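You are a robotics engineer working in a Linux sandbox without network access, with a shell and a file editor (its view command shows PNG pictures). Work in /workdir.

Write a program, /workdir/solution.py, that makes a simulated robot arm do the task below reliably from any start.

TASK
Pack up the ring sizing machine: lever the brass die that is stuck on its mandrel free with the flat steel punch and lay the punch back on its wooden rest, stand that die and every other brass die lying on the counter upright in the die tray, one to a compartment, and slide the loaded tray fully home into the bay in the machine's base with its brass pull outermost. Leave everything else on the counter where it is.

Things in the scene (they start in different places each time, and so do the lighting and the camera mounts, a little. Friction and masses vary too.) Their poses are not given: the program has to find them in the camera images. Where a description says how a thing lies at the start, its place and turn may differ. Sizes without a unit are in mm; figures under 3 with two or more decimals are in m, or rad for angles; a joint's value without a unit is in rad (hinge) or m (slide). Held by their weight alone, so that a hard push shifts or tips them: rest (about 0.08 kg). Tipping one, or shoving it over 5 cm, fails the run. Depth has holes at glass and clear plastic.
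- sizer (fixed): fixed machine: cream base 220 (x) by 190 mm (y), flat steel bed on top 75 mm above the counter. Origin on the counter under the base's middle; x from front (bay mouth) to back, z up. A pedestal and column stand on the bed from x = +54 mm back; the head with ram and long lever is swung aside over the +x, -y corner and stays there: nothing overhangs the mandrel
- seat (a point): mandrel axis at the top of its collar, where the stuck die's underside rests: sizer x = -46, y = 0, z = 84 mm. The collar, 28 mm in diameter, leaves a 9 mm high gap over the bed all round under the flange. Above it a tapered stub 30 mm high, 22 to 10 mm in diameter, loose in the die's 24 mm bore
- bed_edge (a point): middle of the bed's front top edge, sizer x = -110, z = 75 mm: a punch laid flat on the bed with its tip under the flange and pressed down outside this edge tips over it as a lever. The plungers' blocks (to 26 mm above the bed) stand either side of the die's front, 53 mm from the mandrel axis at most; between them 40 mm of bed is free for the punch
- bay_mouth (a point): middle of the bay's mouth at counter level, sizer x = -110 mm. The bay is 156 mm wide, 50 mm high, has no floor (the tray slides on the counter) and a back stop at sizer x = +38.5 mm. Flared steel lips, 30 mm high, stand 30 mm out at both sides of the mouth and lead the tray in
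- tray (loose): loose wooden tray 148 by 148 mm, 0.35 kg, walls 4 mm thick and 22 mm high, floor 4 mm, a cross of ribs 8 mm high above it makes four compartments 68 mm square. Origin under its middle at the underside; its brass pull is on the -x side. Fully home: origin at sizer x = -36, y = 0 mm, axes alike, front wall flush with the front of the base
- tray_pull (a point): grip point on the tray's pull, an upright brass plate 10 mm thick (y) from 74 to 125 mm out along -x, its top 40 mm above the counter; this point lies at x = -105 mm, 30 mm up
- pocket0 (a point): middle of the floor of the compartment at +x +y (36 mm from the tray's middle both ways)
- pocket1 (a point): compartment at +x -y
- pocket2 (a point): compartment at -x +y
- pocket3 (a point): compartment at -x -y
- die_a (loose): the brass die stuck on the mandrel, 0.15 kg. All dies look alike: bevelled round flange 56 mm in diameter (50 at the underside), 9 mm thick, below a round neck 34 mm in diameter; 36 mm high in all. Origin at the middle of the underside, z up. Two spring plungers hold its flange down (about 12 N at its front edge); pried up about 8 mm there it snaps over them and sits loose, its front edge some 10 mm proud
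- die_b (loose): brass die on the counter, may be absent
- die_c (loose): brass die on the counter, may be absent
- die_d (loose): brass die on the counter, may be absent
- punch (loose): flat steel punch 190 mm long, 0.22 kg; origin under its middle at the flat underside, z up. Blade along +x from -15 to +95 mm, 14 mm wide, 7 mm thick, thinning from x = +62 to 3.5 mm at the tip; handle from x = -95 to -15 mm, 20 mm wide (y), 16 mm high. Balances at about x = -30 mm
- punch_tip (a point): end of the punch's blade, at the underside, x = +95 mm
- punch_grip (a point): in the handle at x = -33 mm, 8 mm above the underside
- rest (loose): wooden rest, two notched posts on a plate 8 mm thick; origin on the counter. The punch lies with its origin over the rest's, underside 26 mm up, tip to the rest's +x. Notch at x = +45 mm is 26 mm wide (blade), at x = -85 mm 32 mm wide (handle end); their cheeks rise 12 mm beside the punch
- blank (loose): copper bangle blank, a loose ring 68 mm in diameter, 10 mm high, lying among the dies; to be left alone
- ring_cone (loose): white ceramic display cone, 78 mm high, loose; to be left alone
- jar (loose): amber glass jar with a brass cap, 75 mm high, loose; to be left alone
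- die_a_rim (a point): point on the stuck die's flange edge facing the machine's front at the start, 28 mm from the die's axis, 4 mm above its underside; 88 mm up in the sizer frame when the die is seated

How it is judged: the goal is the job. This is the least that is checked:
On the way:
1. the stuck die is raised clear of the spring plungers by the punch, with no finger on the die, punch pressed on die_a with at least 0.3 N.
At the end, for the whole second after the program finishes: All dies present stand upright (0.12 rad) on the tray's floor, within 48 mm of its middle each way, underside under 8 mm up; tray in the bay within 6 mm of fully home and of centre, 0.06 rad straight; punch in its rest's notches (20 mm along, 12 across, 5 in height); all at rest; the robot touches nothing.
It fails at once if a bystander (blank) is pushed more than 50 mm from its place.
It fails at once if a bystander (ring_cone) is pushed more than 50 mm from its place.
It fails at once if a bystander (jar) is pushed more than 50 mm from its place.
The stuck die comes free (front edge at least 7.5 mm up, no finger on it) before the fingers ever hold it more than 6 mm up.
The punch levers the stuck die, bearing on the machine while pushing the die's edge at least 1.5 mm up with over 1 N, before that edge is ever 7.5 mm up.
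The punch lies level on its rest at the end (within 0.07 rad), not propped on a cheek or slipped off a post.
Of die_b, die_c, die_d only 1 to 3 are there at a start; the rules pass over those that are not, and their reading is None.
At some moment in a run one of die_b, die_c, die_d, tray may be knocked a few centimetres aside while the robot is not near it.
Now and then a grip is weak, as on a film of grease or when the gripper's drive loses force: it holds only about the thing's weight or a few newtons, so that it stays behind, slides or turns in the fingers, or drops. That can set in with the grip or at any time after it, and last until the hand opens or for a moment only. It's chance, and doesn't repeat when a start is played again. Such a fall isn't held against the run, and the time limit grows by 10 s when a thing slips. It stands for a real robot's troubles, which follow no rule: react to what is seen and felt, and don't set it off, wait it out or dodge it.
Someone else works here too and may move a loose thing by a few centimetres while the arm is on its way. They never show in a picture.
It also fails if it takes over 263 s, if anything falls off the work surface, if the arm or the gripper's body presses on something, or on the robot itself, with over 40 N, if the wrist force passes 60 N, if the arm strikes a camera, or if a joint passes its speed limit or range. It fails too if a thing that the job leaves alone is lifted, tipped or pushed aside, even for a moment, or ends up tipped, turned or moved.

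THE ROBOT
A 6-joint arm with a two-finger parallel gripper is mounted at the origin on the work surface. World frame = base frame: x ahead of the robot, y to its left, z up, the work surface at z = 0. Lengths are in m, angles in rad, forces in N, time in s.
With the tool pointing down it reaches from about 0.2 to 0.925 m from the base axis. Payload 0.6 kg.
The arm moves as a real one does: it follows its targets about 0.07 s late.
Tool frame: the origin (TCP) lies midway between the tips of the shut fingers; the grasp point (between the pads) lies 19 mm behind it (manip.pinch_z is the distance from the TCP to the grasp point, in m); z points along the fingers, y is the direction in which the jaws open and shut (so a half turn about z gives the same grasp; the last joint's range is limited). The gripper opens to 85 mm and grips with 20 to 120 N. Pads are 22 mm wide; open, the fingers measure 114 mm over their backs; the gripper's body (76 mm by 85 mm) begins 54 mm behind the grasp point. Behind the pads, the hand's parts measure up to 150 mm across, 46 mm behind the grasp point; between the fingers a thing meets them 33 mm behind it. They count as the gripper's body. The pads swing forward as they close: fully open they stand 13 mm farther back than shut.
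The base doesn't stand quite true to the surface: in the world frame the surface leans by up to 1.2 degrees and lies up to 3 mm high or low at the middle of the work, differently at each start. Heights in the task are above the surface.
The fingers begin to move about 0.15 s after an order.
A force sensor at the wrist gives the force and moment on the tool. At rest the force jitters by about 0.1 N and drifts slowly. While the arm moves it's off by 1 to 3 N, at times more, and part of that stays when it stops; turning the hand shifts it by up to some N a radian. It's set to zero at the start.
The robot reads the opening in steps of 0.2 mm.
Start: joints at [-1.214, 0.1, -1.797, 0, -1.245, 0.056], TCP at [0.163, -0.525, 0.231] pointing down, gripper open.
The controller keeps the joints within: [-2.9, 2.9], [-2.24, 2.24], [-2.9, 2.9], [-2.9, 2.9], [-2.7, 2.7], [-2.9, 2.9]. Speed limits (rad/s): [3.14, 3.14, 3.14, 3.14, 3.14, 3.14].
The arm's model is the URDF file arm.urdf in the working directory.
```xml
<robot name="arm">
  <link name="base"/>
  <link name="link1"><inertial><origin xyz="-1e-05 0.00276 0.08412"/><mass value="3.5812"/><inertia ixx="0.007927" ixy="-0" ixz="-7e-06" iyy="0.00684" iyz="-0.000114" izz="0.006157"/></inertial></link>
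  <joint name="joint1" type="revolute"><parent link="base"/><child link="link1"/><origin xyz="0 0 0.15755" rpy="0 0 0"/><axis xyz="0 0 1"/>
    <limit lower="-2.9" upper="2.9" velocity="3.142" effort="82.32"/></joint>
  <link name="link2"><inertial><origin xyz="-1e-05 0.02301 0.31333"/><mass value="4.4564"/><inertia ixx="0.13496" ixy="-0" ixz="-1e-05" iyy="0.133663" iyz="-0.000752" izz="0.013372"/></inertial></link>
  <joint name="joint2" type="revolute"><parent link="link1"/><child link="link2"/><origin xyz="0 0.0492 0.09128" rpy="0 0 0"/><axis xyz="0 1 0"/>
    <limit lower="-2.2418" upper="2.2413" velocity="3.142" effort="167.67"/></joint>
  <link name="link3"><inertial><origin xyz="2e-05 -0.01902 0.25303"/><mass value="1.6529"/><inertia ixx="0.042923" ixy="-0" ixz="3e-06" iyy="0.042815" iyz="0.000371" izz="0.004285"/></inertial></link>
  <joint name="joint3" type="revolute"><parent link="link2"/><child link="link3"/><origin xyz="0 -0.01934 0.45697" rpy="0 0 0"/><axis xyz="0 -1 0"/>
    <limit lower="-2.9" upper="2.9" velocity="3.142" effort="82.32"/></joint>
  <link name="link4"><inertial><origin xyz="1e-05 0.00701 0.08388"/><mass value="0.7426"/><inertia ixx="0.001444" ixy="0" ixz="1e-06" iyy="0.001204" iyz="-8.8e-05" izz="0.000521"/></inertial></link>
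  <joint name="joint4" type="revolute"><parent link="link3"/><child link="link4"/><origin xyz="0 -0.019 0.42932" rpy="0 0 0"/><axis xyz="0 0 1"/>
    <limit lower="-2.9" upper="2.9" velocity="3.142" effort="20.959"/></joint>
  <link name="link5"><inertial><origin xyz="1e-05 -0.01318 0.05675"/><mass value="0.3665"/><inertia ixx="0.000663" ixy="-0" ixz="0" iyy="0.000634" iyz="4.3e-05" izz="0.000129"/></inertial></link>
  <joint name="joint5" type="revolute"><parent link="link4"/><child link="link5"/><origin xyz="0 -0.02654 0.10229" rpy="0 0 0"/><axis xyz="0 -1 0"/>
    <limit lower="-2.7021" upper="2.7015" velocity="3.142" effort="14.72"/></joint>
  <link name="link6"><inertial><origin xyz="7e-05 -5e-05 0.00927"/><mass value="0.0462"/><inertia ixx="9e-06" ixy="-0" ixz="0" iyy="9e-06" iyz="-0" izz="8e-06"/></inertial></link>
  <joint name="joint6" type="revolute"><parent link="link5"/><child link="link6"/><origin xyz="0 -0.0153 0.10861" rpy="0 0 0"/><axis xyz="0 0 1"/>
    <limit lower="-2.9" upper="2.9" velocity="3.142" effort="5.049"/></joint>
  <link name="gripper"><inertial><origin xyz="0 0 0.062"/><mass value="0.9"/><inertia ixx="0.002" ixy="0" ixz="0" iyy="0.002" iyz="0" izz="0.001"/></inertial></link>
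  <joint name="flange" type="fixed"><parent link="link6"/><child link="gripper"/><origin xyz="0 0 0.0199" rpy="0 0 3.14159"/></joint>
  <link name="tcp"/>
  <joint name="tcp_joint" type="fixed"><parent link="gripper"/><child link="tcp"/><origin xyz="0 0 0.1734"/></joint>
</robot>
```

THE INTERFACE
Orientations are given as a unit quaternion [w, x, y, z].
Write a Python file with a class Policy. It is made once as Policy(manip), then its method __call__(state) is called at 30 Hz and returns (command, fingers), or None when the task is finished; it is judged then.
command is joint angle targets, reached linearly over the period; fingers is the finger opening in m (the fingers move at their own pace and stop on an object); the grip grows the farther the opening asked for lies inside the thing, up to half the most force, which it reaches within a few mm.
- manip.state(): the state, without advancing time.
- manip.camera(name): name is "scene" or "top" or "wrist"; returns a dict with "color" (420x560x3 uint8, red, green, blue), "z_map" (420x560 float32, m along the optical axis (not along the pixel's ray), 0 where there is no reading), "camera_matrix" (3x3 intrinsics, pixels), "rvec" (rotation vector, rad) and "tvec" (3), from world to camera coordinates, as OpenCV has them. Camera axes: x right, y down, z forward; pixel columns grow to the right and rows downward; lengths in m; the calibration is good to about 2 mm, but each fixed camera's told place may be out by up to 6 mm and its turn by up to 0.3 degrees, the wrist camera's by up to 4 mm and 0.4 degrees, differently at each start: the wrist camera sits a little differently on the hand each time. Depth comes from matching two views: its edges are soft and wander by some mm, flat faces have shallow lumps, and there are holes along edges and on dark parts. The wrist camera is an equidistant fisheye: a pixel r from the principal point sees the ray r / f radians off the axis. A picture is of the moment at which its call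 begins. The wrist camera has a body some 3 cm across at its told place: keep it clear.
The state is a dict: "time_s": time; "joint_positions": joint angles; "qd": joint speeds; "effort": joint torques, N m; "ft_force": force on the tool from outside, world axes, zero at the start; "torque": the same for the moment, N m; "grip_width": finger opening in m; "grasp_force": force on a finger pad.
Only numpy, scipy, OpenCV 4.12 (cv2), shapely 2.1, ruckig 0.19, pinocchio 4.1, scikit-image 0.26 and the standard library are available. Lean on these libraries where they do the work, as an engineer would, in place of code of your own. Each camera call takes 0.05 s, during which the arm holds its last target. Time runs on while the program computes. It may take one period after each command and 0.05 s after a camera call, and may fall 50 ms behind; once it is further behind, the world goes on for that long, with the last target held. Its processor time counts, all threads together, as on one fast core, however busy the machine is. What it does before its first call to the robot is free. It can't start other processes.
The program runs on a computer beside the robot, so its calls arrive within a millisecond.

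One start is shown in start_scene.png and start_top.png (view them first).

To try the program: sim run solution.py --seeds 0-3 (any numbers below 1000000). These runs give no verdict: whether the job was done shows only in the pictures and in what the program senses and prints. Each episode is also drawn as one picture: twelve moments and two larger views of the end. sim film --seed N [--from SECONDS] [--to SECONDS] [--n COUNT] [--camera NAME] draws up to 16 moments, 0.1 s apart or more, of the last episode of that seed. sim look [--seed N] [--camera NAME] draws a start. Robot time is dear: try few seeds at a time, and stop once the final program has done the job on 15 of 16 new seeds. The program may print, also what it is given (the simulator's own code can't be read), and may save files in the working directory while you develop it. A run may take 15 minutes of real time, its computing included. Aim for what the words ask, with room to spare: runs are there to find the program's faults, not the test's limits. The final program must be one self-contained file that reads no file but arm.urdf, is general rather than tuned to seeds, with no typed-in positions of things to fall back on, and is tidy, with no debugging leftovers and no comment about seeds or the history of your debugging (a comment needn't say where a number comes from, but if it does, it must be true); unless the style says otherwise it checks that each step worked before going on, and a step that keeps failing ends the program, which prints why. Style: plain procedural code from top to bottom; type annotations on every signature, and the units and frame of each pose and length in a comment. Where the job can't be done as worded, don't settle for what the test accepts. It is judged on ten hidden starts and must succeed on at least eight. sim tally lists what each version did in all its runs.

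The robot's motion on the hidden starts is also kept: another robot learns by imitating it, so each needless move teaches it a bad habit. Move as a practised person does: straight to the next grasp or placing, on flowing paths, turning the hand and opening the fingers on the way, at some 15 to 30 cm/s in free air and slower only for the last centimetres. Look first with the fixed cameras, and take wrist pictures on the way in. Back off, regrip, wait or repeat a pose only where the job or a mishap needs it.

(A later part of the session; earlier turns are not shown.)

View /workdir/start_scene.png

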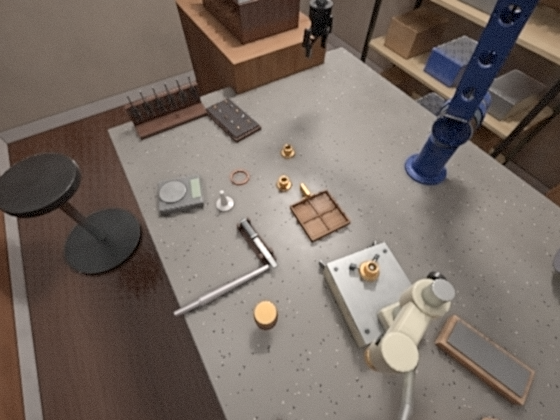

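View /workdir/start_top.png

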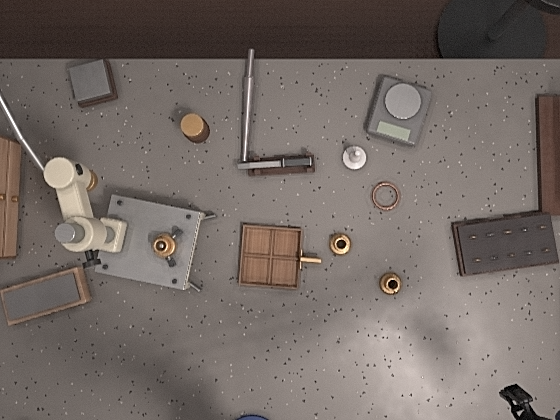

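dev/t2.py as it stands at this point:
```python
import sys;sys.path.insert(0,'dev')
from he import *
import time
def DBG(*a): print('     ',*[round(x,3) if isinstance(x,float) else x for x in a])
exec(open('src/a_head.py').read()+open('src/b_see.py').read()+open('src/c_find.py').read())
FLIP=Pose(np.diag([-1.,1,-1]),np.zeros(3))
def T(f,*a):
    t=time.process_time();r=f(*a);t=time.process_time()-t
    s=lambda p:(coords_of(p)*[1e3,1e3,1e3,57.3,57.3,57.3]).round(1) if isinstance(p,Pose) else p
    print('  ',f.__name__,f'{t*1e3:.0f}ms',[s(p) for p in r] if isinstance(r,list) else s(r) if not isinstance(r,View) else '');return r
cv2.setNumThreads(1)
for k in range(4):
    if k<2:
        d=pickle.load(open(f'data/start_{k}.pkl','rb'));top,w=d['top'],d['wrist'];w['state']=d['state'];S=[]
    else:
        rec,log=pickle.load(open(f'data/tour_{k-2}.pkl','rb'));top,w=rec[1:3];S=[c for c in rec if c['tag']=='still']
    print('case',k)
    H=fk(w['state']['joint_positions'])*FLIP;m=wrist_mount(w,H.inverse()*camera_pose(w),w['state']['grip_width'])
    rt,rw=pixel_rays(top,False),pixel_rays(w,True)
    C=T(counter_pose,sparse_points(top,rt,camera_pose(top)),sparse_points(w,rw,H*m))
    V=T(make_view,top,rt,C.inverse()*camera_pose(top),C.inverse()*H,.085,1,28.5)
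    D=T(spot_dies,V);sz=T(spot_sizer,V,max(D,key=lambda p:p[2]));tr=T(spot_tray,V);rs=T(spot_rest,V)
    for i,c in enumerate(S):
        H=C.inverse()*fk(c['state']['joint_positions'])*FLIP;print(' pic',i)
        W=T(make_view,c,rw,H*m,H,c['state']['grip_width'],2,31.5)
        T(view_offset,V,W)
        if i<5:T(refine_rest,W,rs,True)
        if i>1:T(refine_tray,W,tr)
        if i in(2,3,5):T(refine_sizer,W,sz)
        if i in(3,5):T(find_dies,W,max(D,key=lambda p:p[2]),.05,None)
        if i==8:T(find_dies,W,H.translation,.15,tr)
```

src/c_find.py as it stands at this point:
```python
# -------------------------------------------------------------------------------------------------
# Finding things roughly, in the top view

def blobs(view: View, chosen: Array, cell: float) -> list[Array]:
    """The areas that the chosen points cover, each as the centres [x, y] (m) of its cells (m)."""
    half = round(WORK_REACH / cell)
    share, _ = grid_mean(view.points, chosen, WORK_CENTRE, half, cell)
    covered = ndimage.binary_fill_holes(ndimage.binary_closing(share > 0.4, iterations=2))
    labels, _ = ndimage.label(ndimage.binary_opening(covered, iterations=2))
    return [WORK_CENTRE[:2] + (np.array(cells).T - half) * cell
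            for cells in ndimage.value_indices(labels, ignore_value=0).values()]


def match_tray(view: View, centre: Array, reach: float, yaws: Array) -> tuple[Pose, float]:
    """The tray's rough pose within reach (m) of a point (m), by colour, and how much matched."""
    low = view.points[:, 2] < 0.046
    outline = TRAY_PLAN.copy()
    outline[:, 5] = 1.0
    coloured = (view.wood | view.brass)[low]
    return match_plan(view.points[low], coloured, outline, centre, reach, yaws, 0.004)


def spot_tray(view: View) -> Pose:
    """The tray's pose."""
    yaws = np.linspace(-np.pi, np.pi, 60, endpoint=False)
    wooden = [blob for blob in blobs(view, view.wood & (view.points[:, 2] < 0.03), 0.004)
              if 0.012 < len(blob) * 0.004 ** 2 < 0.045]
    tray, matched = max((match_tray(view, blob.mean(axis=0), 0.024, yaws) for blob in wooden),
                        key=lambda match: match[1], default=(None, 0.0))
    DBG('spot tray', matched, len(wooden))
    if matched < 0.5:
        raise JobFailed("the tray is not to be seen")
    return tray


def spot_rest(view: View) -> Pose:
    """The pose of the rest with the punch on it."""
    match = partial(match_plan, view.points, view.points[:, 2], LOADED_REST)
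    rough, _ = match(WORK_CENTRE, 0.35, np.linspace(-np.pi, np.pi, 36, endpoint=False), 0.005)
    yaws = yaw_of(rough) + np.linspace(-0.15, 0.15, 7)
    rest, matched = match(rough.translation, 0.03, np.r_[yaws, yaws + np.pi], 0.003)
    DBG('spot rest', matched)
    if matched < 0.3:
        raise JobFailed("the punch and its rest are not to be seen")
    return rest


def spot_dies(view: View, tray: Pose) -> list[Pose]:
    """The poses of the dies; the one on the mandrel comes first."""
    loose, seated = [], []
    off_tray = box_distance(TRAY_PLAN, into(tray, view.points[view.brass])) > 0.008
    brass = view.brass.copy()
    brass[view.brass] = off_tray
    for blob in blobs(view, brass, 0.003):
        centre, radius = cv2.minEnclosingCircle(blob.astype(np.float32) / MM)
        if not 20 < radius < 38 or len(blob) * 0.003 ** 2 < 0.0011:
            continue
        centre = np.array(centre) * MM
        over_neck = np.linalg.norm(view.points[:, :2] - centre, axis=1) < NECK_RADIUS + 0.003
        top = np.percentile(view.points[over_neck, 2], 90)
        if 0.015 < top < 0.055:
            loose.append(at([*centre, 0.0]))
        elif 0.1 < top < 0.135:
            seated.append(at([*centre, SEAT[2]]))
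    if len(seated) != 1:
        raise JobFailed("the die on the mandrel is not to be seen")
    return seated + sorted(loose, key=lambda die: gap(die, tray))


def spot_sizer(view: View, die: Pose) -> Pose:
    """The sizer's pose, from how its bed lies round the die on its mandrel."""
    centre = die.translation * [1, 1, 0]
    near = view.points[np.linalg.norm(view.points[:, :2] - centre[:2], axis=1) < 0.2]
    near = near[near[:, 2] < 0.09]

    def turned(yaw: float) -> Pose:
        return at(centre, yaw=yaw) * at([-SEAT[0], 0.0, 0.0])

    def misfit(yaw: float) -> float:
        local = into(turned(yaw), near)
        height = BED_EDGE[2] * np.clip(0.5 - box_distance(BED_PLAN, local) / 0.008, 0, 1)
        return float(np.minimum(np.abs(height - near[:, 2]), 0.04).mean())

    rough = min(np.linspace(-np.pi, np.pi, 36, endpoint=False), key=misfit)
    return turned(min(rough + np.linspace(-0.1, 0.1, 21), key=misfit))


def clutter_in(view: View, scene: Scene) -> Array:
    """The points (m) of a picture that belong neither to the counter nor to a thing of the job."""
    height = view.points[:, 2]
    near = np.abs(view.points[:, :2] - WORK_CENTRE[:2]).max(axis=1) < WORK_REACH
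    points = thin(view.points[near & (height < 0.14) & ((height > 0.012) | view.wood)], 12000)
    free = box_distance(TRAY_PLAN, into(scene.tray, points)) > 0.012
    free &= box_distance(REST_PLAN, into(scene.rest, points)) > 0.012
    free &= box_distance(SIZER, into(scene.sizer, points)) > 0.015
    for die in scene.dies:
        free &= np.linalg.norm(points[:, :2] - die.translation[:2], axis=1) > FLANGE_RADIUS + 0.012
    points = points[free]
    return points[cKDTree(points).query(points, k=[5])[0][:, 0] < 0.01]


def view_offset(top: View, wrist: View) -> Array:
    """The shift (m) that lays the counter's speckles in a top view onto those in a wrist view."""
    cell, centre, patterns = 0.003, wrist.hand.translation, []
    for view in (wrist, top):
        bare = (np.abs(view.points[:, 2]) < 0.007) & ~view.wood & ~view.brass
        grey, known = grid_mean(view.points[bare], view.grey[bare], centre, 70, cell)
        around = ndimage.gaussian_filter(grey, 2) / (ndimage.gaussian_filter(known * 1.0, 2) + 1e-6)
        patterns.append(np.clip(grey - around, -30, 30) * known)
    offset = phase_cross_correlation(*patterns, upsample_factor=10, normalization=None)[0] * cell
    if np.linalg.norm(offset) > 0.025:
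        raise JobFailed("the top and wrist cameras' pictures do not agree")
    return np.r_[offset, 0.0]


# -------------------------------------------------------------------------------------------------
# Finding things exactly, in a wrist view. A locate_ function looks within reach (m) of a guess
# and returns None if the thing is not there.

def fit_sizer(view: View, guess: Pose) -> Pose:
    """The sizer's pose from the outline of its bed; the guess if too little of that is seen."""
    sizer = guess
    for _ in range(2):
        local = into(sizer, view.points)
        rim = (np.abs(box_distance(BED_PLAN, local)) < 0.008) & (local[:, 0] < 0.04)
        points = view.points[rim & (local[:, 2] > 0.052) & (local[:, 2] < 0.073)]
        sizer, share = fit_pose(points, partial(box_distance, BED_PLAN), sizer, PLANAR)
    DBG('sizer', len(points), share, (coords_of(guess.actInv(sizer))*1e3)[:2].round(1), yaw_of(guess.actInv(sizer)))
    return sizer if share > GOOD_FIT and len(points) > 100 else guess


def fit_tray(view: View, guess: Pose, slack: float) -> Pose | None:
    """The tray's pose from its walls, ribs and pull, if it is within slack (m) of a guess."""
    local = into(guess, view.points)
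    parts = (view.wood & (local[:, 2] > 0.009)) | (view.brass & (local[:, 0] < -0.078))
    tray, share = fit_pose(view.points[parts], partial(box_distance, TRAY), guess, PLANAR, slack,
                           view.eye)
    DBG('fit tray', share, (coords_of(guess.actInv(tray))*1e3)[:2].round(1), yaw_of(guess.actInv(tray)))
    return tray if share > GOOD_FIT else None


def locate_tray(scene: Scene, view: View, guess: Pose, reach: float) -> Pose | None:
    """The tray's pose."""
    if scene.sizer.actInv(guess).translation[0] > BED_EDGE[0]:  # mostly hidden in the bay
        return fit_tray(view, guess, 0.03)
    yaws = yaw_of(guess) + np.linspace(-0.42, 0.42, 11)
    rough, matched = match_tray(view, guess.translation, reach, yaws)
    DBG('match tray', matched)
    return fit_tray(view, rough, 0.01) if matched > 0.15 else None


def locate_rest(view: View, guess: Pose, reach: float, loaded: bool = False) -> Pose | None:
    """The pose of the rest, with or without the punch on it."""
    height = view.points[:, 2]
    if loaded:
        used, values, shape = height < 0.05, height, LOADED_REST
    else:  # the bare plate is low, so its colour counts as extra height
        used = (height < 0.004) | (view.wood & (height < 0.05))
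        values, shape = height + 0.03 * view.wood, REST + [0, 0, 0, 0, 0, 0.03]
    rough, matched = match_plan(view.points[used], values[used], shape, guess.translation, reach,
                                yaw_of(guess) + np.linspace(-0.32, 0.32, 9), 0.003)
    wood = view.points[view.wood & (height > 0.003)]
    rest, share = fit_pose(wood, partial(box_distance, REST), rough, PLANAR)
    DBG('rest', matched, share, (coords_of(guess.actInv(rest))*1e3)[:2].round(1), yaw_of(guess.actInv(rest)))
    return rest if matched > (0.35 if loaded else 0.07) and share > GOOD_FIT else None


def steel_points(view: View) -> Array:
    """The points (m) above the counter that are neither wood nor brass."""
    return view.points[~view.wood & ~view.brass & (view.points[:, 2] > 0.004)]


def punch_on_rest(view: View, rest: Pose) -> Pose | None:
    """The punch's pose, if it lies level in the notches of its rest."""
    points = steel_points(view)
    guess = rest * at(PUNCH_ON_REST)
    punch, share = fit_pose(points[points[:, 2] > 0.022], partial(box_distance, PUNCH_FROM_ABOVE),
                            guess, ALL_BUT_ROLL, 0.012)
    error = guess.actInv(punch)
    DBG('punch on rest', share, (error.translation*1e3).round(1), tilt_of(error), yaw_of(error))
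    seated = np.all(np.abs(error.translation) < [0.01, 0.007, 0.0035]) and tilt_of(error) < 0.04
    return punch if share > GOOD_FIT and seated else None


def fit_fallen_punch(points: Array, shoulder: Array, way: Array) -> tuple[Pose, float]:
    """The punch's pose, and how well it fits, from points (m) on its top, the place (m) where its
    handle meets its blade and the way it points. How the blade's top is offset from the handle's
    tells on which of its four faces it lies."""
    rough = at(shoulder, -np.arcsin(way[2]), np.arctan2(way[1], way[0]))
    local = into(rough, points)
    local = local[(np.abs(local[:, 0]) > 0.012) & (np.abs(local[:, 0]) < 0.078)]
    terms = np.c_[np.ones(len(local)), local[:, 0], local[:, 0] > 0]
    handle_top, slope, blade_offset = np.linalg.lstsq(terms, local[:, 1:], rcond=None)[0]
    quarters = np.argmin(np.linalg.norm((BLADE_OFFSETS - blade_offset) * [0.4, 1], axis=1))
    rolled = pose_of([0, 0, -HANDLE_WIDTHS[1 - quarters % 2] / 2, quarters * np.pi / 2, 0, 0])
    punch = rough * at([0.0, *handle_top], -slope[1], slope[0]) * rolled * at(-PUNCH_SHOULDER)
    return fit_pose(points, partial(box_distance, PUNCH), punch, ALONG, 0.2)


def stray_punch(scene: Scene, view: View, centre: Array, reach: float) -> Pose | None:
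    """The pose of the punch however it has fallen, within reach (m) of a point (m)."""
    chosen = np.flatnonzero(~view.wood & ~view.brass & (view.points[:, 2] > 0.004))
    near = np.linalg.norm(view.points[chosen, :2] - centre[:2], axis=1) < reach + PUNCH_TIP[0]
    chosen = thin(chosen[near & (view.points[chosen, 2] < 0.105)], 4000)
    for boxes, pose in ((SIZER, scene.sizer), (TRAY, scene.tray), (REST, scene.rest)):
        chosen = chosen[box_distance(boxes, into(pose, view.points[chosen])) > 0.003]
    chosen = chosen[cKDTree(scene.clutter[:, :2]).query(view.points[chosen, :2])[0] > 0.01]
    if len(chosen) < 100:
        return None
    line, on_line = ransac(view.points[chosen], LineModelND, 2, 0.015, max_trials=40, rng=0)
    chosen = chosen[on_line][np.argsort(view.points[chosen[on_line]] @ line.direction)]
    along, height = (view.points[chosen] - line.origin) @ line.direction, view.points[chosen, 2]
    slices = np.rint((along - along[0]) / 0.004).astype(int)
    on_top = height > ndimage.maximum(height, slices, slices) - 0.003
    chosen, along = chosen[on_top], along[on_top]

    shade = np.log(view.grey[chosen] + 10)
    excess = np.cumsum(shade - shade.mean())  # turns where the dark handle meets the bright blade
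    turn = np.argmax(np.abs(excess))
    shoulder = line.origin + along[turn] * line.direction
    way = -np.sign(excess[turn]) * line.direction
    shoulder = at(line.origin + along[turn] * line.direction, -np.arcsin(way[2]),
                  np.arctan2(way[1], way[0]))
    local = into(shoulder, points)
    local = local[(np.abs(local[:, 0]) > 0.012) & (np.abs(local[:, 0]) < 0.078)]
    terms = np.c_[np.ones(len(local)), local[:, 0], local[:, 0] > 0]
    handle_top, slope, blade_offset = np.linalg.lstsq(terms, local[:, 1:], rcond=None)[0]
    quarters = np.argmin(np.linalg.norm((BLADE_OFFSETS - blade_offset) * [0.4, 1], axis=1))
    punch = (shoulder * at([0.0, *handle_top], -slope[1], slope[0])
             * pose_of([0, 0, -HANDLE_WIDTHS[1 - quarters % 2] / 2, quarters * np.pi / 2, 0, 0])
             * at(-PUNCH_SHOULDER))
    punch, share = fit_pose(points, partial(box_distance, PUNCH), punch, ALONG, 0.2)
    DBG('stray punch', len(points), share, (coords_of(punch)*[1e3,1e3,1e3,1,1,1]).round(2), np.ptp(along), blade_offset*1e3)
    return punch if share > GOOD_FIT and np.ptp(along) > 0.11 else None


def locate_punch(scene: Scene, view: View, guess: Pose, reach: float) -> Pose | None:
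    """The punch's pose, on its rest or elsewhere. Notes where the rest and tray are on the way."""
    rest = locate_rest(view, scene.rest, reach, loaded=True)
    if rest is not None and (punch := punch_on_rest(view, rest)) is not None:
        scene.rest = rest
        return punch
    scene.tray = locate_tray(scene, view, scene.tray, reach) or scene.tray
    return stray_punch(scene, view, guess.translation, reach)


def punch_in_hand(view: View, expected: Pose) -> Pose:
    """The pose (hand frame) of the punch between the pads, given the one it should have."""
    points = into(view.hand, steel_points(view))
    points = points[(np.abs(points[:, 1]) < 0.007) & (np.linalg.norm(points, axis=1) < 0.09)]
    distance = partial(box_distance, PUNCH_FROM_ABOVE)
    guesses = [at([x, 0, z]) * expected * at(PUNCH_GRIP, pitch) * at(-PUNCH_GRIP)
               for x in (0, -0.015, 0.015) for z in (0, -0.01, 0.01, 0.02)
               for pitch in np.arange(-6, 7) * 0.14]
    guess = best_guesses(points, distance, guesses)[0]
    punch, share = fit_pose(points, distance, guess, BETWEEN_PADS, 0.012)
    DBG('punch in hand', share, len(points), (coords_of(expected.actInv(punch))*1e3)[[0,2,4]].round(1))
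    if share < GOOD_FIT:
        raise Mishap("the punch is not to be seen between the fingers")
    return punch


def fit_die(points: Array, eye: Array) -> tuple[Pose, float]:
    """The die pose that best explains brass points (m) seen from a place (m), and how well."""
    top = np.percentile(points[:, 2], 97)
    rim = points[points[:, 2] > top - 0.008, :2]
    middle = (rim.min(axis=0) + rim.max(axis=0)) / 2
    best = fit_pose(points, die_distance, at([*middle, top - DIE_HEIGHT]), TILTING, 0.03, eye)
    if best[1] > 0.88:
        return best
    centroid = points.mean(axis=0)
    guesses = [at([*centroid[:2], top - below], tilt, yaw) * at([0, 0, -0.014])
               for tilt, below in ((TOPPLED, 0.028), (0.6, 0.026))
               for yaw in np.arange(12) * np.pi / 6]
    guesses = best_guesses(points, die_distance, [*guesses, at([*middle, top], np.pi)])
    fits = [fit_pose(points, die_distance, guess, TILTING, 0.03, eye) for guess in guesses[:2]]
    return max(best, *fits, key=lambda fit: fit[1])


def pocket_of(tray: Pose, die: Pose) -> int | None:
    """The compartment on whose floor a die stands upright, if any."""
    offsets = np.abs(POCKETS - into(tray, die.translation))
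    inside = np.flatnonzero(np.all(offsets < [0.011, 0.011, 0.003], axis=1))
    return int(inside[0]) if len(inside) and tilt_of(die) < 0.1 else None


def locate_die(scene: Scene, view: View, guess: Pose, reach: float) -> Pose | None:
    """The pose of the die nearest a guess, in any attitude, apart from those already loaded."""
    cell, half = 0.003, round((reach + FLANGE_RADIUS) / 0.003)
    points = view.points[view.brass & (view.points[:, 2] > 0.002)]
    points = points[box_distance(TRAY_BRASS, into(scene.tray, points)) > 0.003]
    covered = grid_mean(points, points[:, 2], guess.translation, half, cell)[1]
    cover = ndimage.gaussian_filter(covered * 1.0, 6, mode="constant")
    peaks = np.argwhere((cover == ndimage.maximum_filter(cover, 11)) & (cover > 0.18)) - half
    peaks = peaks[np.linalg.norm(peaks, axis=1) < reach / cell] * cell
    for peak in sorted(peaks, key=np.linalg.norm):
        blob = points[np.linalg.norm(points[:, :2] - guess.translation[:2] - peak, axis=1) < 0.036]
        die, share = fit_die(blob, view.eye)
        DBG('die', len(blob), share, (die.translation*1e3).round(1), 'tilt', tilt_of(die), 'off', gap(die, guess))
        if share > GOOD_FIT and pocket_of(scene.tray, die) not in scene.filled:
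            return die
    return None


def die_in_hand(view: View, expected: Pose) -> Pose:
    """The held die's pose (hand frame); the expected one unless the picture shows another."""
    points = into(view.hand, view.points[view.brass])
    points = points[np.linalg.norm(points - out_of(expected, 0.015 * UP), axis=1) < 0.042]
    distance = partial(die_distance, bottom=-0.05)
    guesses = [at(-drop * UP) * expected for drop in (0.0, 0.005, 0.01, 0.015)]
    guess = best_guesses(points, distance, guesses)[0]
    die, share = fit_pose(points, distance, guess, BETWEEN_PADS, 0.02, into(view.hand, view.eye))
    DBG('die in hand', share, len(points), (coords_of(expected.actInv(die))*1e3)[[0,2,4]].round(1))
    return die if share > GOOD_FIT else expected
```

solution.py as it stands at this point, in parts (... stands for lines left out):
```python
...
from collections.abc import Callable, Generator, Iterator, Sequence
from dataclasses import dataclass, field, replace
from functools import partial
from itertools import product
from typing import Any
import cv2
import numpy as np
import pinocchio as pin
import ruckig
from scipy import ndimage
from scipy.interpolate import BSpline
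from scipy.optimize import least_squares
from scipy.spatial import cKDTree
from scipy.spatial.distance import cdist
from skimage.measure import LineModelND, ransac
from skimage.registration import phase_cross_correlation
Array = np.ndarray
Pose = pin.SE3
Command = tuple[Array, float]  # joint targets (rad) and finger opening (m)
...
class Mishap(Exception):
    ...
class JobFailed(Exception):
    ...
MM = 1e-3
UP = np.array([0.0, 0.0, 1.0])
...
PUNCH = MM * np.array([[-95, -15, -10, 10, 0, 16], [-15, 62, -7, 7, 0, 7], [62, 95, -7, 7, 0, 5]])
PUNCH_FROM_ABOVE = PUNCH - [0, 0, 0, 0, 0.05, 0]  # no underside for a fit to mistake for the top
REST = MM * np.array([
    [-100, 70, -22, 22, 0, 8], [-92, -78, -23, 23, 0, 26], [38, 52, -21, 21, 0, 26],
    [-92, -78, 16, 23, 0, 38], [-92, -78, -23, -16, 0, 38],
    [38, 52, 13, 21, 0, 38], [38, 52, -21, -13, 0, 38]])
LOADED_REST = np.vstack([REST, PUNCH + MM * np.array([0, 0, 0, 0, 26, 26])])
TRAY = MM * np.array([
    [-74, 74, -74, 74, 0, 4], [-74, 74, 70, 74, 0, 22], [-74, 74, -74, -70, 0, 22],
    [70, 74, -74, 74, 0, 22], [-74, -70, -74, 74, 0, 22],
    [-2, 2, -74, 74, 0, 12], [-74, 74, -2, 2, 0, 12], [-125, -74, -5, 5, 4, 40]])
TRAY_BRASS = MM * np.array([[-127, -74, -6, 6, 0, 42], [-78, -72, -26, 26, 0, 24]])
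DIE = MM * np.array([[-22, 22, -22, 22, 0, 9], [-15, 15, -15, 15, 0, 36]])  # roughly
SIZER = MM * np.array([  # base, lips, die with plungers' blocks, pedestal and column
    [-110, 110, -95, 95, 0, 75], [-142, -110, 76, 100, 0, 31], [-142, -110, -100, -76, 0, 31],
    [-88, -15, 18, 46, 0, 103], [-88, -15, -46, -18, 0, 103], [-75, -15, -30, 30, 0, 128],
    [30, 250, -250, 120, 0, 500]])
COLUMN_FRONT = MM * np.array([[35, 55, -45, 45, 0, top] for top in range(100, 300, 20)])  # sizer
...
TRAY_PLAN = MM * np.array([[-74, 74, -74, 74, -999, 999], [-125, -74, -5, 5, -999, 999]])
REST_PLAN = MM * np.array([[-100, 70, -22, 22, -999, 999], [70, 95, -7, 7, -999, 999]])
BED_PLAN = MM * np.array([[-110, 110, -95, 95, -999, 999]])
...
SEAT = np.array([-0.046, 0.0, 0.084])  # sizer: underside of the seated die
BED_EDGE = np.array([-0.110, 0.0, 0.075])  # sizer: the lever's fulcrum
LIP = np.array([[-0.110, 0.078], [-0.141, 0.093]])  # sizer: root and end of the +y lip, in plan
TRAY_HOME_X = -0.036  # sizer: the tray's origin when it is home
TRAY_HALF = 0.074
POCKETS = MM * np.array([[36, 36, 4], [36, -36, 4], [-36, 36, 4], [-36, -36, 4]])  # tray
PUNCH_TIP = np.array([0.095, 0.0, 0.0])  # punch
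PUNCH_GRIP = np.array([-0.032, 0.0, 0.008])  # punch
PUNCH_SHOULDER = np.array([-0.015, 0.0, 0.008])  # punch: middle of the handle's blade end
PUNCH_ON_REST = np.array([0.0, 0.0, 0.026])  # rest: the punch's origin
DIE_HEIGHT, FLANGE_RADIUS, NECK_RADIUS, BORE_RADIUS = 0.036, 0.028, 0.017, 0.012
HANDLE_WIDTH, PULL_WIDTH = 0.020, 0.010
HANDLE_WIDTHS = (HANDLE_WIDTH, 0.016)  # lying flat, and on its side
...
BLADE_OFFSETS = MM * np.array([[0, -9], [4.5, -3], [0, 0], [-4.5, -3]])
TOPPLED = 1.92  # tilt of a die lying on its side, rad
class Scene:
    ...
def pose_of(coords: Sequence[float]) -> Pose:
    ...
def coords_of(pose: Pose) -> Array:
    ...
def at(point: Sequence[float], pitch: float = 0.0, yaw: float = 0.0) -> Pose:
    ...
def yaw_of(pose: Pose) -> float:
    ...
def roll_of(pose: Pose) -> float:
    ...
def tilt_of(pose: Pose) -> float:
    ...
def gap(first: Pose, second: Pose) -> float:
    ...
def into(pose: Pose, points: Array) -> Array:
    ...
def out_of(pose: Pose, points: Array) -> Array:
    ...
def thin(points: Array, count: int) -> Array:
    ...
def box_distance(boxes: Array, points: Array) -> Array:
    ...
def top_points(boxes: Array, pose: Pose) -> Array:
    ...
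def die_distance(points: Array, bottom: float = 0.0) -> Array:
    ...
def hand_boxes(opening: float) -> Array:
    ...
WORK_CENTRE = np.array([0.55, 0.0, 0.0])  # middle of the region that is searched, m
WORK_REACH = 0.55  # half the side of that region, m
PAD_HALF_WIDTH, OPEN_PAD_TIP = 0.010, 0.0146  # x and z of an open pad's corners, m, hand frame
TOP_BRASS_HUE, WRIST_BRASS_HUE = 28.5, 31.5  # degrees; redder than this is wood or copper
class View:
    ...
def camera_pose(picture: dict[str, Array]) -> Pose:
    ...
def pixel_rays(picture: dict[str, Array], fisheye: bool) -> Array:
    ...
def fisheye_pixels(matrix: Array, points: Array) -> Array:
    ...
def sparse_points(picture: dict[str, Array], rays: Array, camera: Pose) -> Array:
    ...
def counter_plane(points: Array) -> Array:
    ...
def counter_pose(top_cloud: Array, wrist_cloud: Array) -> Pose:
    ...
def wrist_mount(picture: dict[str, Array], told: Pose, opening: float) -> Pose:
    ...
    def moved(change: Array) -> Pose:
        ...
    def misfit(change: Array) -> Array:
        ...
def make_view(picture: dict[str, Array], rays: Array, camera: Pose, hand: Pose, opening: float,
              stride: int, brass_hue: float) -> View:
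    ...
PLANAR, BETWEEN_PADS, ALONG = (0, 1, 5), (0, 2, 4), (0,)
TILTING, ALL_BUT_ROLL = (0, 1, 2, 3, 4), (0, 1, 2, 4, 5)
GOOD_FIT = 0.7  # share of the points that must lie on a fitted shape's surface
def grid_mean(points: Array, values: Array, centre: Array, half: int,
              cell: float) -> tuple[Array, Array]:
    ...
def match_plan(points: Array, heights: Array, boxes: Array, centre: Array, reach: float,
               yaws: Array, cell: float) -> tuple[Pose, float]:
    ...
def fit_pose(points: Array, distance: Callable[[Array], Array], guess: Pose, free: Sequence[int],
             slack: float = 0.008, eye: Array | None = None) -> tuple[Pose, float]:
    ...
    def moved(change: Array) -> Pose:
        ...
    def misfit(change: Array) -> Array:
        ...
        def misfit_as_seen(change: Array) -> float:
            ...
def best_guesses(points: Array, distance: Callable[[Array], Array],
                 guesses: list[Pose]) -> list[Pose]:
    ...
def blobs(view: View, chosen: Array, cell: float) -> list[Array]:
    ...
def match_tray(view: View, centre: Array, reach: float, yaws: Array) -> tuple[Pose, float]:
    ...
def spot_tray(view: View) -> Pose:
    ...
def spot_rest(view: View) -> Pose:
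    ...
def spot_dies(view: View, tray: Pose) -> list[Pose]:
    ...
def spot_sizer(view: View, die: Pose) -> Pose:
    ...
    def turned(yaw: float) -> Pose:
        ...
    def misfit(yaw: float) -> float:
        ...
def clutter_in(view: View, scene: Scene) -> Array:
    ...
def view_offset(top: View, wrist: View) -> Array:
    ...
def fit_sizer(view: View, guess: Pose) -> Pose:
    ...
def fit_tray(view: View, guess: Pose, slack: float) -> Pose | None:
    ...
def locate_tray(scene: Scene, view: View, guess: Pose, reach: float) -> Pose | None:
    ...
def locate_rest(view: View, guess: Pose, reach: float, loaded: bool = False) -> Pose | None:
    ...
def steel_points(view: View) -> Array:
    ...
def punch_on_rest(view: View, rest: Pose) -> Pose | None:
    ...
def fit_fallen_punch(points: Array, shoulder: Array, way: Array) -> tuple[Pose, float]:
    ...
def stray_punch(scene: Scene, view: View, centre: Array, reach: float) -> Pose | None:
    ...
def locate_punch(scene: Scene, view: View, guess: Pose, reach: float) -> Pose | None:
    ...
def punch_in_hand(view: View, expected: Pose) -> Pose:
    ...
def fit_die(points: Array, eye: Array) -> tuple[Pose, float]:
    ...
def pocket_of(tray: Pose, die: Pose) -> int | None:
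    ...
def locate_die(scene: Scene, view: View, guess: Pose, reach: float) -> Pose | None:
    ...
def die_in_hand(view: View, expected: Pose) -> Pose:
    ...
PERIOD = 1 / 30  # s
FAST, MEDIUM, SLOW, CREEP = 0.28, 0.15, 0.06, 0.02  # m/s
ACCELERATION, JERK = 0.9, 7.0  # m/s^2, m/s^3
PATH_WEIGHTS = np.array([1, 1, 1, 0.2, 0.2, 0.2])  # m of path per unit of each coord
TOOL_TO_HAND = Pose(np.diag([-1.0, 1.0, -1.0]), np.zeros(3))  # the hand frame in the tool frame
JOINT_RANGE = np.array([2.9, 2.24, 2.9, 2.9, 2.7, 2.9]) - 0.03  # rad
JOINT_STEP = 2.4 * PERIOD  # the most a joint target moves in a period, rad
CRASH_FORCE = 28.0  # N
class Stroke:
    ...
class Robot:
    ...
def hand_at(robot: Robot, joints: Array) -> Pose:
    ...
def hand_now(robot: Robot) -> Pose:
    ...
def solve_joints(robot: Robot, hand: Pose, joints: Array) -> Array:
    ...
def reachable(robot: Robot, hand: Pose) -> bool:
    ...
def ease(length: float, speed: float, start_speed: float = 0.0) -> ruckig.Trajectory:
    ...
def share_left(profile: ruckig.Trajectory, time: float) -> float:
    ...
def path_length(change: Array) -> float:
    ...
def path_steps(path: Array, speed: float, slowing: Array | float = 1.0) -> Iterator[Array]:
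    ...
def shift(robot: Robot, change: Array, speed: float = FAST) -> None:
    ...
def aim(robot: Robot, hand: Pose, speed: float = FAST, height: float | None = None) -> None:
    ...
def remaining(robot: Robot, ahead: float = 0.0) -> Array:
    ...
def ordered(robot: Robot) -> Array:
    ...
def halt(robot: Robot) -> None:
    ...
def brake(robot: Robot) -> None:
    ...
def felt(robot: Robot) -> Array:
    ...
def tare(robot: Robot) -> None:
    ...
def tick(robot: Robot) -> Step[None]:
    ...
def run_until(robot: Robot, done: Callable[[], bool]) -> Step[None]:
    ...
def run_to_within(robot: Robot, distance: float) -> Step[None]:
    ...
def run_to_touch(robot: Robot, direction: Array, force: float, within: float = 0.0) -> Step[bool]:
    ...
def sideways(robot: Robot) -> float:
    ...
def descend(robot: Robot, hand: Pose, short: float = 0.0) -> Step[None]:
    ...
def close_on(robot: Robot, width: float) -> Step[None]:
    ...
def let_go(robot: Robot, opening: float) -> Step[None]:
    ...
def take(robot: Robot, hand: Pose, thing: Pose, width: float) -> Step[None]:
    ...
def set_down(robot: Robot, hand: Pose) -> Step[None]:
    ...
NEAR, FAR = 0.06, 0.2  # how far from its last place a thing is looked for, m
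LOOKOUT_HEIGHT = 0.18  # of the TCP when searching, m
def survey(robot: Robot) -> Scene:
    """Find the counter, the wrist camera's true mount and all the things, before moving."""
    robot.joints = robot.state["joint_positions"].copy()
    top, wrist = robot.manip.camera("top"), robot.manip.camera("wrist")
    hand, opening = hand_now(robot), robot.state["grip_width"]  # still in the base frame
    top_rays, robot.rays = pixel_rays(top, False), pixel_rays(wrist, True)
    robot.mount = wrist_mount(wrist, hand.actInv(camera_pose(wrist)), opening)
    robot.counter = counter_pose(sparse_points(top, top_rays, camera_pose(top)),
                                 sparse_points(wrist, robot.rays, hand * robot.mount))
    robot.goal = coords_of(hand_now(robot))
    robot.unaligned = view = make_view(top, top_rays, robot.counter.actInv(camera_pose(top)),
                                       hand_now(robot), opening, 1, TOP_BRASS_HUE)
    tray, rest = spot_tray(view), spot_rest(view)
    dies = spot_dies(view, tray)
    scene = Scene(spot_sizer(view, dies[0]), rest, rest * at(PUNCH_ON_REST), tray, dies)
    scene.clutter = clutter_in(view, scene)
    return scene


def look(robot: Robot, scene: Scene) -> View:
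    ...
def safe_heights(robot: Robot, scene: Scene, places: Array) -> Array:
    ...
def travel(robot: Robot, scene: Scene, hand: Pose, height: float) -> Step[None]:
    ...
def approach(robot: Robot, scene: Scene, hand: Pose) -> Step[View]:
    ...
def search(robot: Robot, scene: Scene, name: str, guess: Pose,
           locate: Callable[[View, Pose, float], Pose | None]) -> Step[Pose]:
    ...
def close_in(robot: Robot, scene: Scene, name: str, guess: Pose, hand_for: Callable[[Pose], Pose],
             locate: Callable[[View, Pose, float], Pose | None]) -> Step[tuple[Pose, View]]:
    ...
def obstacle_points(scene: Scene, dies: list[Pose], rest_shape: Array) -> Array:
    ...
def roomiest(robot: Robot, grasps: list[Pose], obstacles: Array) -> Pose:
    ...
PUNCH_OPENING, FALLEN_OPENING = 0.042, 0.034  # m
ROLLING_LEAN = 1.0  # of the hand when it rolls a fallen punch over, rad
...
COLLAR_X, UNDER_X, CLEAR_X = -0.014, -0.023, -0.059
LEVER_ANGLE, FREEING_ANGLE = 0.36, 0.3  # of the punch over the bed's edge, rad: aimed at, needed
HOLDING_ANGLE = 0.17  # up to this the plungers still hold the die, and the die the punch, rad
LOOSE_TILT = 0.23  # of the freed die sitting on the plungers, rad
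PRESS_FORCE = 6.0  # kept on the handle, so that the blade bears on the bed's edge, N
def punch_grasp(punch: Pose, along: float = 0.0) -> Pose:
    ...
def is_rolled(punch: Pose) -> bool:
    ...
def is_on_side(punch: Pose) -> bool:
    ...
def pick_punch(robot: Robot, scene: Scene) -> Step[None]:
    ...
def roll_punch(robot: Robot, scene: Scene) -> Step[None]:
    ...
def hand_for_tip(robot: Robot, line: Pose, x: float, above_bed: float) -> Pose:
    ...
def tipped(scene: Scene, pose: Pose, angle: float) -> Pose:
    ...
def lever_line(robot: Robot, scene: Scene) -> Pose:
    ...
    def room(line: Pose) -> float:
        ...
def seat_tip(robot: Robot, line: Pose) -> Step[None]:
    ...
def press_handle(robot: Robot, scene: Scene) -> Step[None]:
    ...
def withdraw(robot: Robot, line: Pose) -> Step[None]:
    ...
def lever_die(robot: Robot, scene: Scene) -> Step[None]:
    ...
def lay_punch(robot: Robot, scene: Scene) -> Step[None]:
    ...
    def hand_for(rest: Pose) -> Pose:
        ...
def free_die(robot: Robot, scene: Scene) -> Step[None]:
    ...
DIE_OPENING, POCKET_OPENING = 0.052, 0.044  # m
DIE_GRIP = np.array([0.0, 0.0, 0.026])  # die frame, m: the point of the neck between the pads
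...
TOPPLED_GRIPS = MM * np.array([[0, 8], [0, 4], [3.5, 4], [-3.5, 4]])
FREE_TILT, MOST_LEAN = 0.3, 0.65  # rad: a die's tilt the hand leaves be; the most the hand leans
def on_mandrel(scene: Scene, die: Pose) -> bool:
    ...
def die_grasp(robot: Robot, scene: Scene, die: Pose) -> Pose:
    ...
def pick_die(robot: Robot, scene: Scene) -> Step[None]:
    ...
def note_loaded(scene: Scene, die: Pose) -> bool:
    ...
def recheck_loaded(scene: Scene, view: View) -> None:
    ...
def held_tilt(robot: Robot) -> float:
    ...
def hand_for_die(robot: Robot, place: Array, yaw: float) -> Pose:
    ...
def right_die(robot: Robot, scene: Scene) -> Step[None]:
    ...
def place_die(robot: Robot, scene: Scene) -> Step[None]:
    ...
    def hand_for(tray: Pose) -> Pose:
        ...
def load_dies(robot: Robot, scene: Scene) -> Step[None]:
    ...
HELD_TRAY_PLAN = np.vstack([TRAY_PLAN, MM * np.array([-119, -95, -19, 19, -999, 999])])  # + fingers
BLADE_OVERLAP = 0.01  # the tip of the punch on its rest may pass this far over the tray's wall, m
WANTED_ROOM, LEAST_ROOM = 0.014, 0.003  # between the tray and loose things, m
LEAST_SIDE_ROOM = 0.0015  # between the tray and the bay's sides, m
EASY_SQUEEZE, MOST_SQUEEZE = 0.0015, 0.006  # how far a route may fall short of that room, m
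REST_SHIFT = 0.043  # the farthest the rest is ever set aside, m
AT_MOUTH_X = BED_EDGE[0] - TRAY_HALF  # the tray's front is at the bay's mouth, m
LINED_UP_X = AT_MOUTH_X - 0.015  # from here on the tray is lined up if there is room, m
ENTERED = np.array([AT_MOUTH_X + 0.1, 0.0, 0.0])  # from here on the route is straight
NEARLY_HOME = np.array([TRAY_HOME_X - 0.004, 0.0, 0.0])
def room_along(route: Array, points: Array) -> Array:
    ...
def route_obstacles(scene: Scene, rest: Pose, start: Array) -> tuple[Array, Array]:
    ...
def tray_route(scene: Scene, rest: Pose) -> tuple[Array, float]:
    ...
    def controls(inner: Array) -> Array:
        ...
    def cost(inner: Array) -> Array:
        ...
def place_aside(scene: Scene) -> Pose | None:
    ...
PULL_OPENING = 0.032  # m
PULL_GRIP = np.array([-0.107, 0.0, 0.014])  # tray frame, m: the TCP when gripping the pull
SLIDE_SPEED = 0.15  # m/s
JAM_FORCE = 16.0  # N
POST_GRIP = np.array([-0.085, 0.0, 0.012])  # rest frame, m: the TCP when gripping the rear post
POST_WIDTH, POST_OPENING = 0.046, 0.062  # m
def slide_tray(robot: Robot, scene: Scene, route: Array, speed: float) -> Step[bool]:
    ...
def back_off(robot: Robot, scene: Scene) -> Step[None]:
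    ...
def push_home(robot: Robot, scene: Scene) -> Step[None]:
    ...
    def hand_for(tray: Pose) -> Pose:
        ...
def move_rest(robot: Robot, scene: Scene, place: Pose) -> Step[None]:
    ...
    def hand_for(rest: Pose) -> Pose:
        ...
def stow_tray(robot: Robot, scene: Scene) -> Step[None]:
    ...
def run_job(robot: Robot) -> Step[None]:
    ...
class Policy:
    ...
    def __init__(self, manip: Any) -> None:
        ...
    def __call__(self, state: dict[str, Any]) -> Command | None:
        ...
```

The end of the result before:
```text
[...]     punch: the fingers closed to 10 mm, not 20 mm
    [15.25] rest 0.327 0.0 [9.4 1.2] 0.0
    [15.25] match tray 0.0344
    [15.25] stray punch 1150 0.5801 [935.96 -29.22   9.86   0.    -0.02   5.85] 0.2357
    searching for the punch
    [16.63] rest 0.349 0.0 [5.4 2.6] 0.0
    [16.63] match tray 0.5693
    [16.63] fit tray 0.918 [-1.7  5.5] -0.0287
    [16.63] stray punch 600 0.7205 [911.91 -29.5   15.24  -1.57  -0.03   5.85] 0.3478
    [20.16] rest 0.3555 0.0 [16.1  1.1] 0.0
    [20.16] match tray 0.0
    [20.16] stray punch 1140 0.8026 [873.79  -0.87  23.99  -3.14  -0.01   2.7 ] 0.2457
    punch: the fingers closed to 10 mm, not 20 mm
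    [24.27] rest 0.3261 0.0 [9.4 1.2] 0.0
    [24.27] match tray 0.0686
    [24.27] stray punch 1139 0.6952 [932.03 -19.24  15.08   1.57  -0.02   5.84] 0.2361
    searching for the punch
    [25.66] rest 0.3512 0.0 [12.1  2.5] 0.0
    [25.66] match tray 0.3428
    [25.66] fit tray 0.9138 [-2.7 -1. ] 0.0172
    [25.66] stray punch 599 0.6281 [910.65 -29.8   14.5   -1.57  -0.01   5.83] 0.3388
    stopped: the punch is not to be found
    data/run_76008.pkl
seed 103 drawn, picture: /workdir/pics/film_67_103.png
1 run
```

```bash
cd /workdir && cat dev/t7.py dev/cap.py; ls data | tr '\n' ' '
```

```text
exec(open('dev/rp.py').read())
out={}
for line in open('dev/starts.txt'):
    s,f=line.split();D={}
    DBG=lambda k,*a:D.__setitem__(k,a)
    P,_=pickle.load(open(f,'rb'));m=FM(P);r=Policy(m).robot;r.state=P[0]['state']
    try: sc=survey(r)
    except JobFailed as e: print(s,e);continue
    c=lambda p:np.r_[sc.sizer.actInv(p).translation[:2]*1e3,np.degrees(yaw_of(sc.sizer.actInv(p)))].round(0)
    print(s,'mount',D['mount'][0].round(1),'tray',round(D['spot tray'][0],2),'rest',round(D['spot rest'][0],2),'dies',len(sc.dies)-1,'sizer',(coords_of(sc.sizer)[[0,1,5]]*[1e3,1e3,57.3]).round(0),'rest',c(sc.rest),'tray',c(sc.tray))
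    im=P[0]['color'][...,::-1].copy();cam=r.counter.actInv(camera_pose(P[0]))
    def dr(p,col):
        q=into(cam,p);uv=(q/q[:,2:])@P[0]['camera_matrix'].T
        for u,v,_ in uv.round().astype(int):
            if 0<=u<560 and 0<=v<420: im[v,u]=col
    dr(sc.clutter,(255,0,255));dr(top_points(SIZER[:3],sc.sizer),(255,0,0));dr(top_points(LOADED_REST,sc.rest),(0,0,255));dr(top_points(TRAY[1:],sc.tray),(0,255,0))
    for d in sc.dies: dr(top_points(DIE,d),(0,255,0))
    cv2.putText(im,s,(60,340),0,.6,(0,0,255),2);out[s]=(sc,im[100:350,50:460])
pickle.dump({k:v[0].__dict__ for k,v in out.items()},open('data/scenes.pkl','wb'))
I=[v[1] for v in out.values()]
while len(I)%5:I.append(I[0]*0)
cv2.imwrite('dev/a.png',np.vstack([np.hstack(I[i:i+5]) for i in range(0,len(I),5)]))
import pickle
class Policy:
    def __init__(s, manip): s.m=manip
    def __call__(s, st):
        P=[dict(s.m.camera(n),state=st) for n in ('top','wrist')]
        name=f"data/st_{int(abs(P[0]['tvec'][0])*1e6)}.pkl";pickle.dump((P,[]),open(name,'wb'));print(name)
X.pkl jam5.pkl ok0.pkl ok1.pkl roll.pkl run_102583.pkl run_103136.pkl run_103979.pkl run_111501.pkl run_116006.pkl run_62593.pkl run_67231.pkl run_67988.pkl run_74434.pkl run_76008.pkl run_77312.pkl run_80534.pkl run_81009.pkl run_81870.pkl run_86734.pkl run_89646.pkl run_93324.pkl scenes.pkl slip_a.pkl st_103136.pkl st_103979.pkl st_105046.pkl st_111318.pkl st_111501.pkl st_116006.pkl st_55571.pkl st_62593.pkl st_66823.pkl st_67988.pkl st_68193.pkl st_70440.pkl st_73689.pkl st_74036.pkl st_74408.pkl st_74434.pkl st_74589.pkl st_74848.pkl st_77312.pkl st_80534.pkl st_81870.pkl st_83557.pkl st_85102.pkl st_86734.pkl st_86851.pkl st_86964.pkl st_88170.pkl st_93324.pkl st_94331.pkl st_98429.pkl start_0.pkl start_1.pkl topple.pkl tour_0.pkl tour_1.pkl
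```

```bash
cd /workdir && python - <<'E'
exec(open('dev/ed.py').read())
s=open('src/c_find.py').read()
a=s.index('def spot_rest');b=s.index('def spot_dies')
s=s[:a]+s[b:]
b=s.index('def clutter_in')
s=s[:b]+'''def spot_rest(view: View, sizer: Pose, tray: Pose) -> Pose:
    """The pose of the rest with the punch on it, by its height and the wood that shows round it."""
    used = view.points[:, 2] < 0.055
    raised = used & (view.points[:, 2] > 0.005)
    used[raised] = ((box_distance(SIZER, into(sizer, view.points[raised])) > 0.008)
                    & (box_distance(TRAY_PLAN, into(tray, view.points[raised])) > 0.006))
    points, wood = view.points[used], view.wood[used]
    match = partial(match_plan, points, points[:, 2] + 0.02 * wood,
                    np.vstack([LOADED_REST, REST[0] + [0, 0, 0, 0, 0, 0.02]]))
    rough, _ = match(WORK_CENTRE, 0.35, np.linspace(-np.pi, np.pi, 36, endpoint=False), 0.005)
    yaws = yaw_of(rough) + np.linspace(-0.15, 0.15, 7)
    rest, matched = match(rough.translation, 0.03, np.r_[yaws, yaws + np.pi], 0.003)
    DBG('spot rest', matched, match, rest)
    if matched < 0.3:
        raise JobFailed("the punch and its rest are not to be seen")
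    return rest


'''+s[b:]
open('src/c_find.py','w').write(s)
sub('d','''    tray, rest = spot_tray(view), spot_rest(view)
    dies = spot_dies(view, tray)
    scene = Scene(spot_sizer(view, dies[0]), rest, rest * at(PUNCH_ON_REST), tray, dies)
''','''    tray = spot_tray(view)
    dies = spot_dies(view, tray)
    sizer = spot_sizer(view, dies[0])
    rest = spot_rest(view, sizer, tray)
    scene = Scene(sizer, rest, rest * at(PUNCH_ON_REST), tray, dies)
''')
sub('c','return punch if share > GOOD_FIT and np.ptp(along) > 0.11','return punch if share > 0.87 and np.ptp(along) > 0.11')
E
echo "103 data/run_76008.pkl" >> dev/starts.txt; echo "1 data/run_67231.pkl" >> dev/starts.txt
cat > dev/t14.py <<'E'
exec(open('dev/rp.py').read())
old=pickle.load(open('data/scenes.pkl','rb'))
for line in open('dev/starts.txt'):
    s,f=line.split();D={}
    DBG=lambda k,*a:D.__setitem__(k,a)
    P=pickle.load(open(f,'rb'))[0];m=FM(P);r=Policy(m).robot;r.state=P[0]['state']
    t=time.process_time();sc=survey(r);t=time.process_time()-t
    mt,match,rest=D['spot rest'];p,v,sh=match.args
    flip=match(rest.translation,0.03,yaw_of(rest)+np.pi+np.linspace(-.1,.1,5),0.003)[1]
    Y=np.linspace(-np.pi,np.pi,36,endpoint=False);c=match(WORK_CENTRE,.35,Y,.005)[1]
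    k=box_distance(REST_PLAN,into(rest,p))>0.01;o,om=match_plan(p[k],v[k],sh,WORK_CENTRE,.35,Y,.005)
    print(s,f'fine {mt:.2f} flip {flip:.2f} coarse {c:.2f} other {om:.2f}',o.translation[:2].round(2),(old[s]['rest'].actInv(rest).translation[:2]*1e3).round(),round(yaw_of(old[s]['rest'].actInv(rest)),2)) if s in old else print(s,mt,flip,c,om,coords_of(rest),t)
E
python dev/t14.py
```

```text
4 fine 0.69 flip 0.53 coarse 0.74 other 0.24 [0.47 0.04] [0. 0.] 0.0
5 fine 0.64 flip 0.44 coarse 0.68 other 0.25 [ 0.6  -0.02] [ 3. -0.] 0.0
6 fine 0.59 flip 0.47 coarse 0.58 other 0.21 [0.49 0.02] [-3.  0.] 0.03
7 fine 0.69 flip 0.57 coarse 0.67 other 0.20 [ 0.52 -0.1 ] [0. 3.] 0.03
8 fine 0.76 flip 0.59 coarse 0.83 other 0.24 [ 0.49 -0.16] [0. 0.] 0.0
9 fine 0.70 flip 0.57 coarse 0.73 other 0.26 [ 0.5  -0.16] [3. 3.] 0.0
10 fine 0.64 flip 0.50 coarse 0.67 other 0.26 [0.5  0.07] [-0. -1.] 0.0
11 fine 0.69 flip 0.53 coarse 0.77 other 0.20 [ 0.48 -0.16] [0. 0.] 0.0
12 fine 0.65 flip 0.50 coarse 0.77 other 0.24 [ 0.41 -0.13] [3. 0.] 0.0
13 fine 0.67 flip 0.52 coarse 0.76 other 0.24 [ 0.55 -0.07] [0. 0.] 0.0
14 fine 0.64 flip 0.49 coarse 0.72 other 0.19 [ 0.48 -0.05] [ 0. -1.] 0.0
15 fine 0.60 flip 0.44 coarse 0.68 other 0.26 [0.5  0.09] [0. 0.] 0.0
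16 fine 0.64 flip 0.49 coarse 0.51 other 0.23 [ 0.44 -0.12] [1. 2.] -0.03
17 fine 0.67 flip 0.51 coarse 0.62 other 0.20 [ 0.45 -0.01] [3. 0.] 0.03
18 fine 0.67 flip 0.53 coarse 0.61 other 0.23 [0.5  0.05] [0. 0.] 0.0
19 fine 0.65 flip 0.52 coarse 0.71 other 0.21 [ 0.46 -0.14] [ 3. -1.] -0.05
20 fine 0.73 flip 0.56 coarse 0.75 other 0.21 [ 0.53 -0.08] [-0. -3.] 0.0
21 fine 0.60 flip 0.45 coarse 0.70 other 0.27 [ 0.48 -0.1 ] [ 3. -0.] 0.0
22 fine 0.70 flip 0.54 coarse 0.70 other 0.23 [0.54 0.05] [-3.  0.] 0.0
23 fine 0.68 flip 0.56 coarse 0.79 other 0.23 [ 0.51 -0.02] [-0.  2.] 0.0
24 fine 0.63 flip 0.46 coarse 0.70 other 0.22 [ 0.43 -0.12] [ 0. -2.] 0.0
25 fine 0.60 flip 0.44 coarse 0.65 other 0.22 [ 0.51 -0.12] [ 0. -1.] 0.0
26 fine 0.64 flip 0.46 coarse 0.64 other 0.22 [ 0.55 -0.03] [3. 0.] 0.0
27 fine 0.65 flip 0.48 coarse 0.75 other 0.31 [ 0.49 -0.12] [ 3. -0.] -0.05
28 fine 0.69 flip 0.56 coarse 0.64 other 0.24 [ 0.54 -0.1 ] [0. 0.] 0.0
29 fine 0.59 flip 0.42 coarse 0.60 other 0.27 [ 0.59 -0.08] [ 0. -1.] 0.0
30 fine 0.67 flip 0.54 coarse 0.74 other 0.20 [ 0.45 -0.02] [-1.  0.] 0.0
31 fine 0.63 flip 0.46 coarse 0.63 other 0.19 [ 0.46 -0.16] [0. 0.] 0.0
32 fine 0.69 flip 0.58 coarse 0.61 other 0.22 [ 0.4  -0.09] [ 3. -2.] 0.03
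33 fine 0.65 flip 0.49 coarse 0.73 other 0.20 [ 0.5  -0.14] [ 3. -0.] 0.0
103 0.6791732298410421 0.5469270937189208 0.7002414468175225 0.23858659396223747 [ 0.695   0.005   0.      0.     -0.      1.5208] 0.9764302170000008
1 0.6876235385551741 0.5605909769313009 0.7758599333591328 0.24155111217710917 [ 0.66   -0.055   0.      0.     -0.      1.5708] 1.0679716080000006
```

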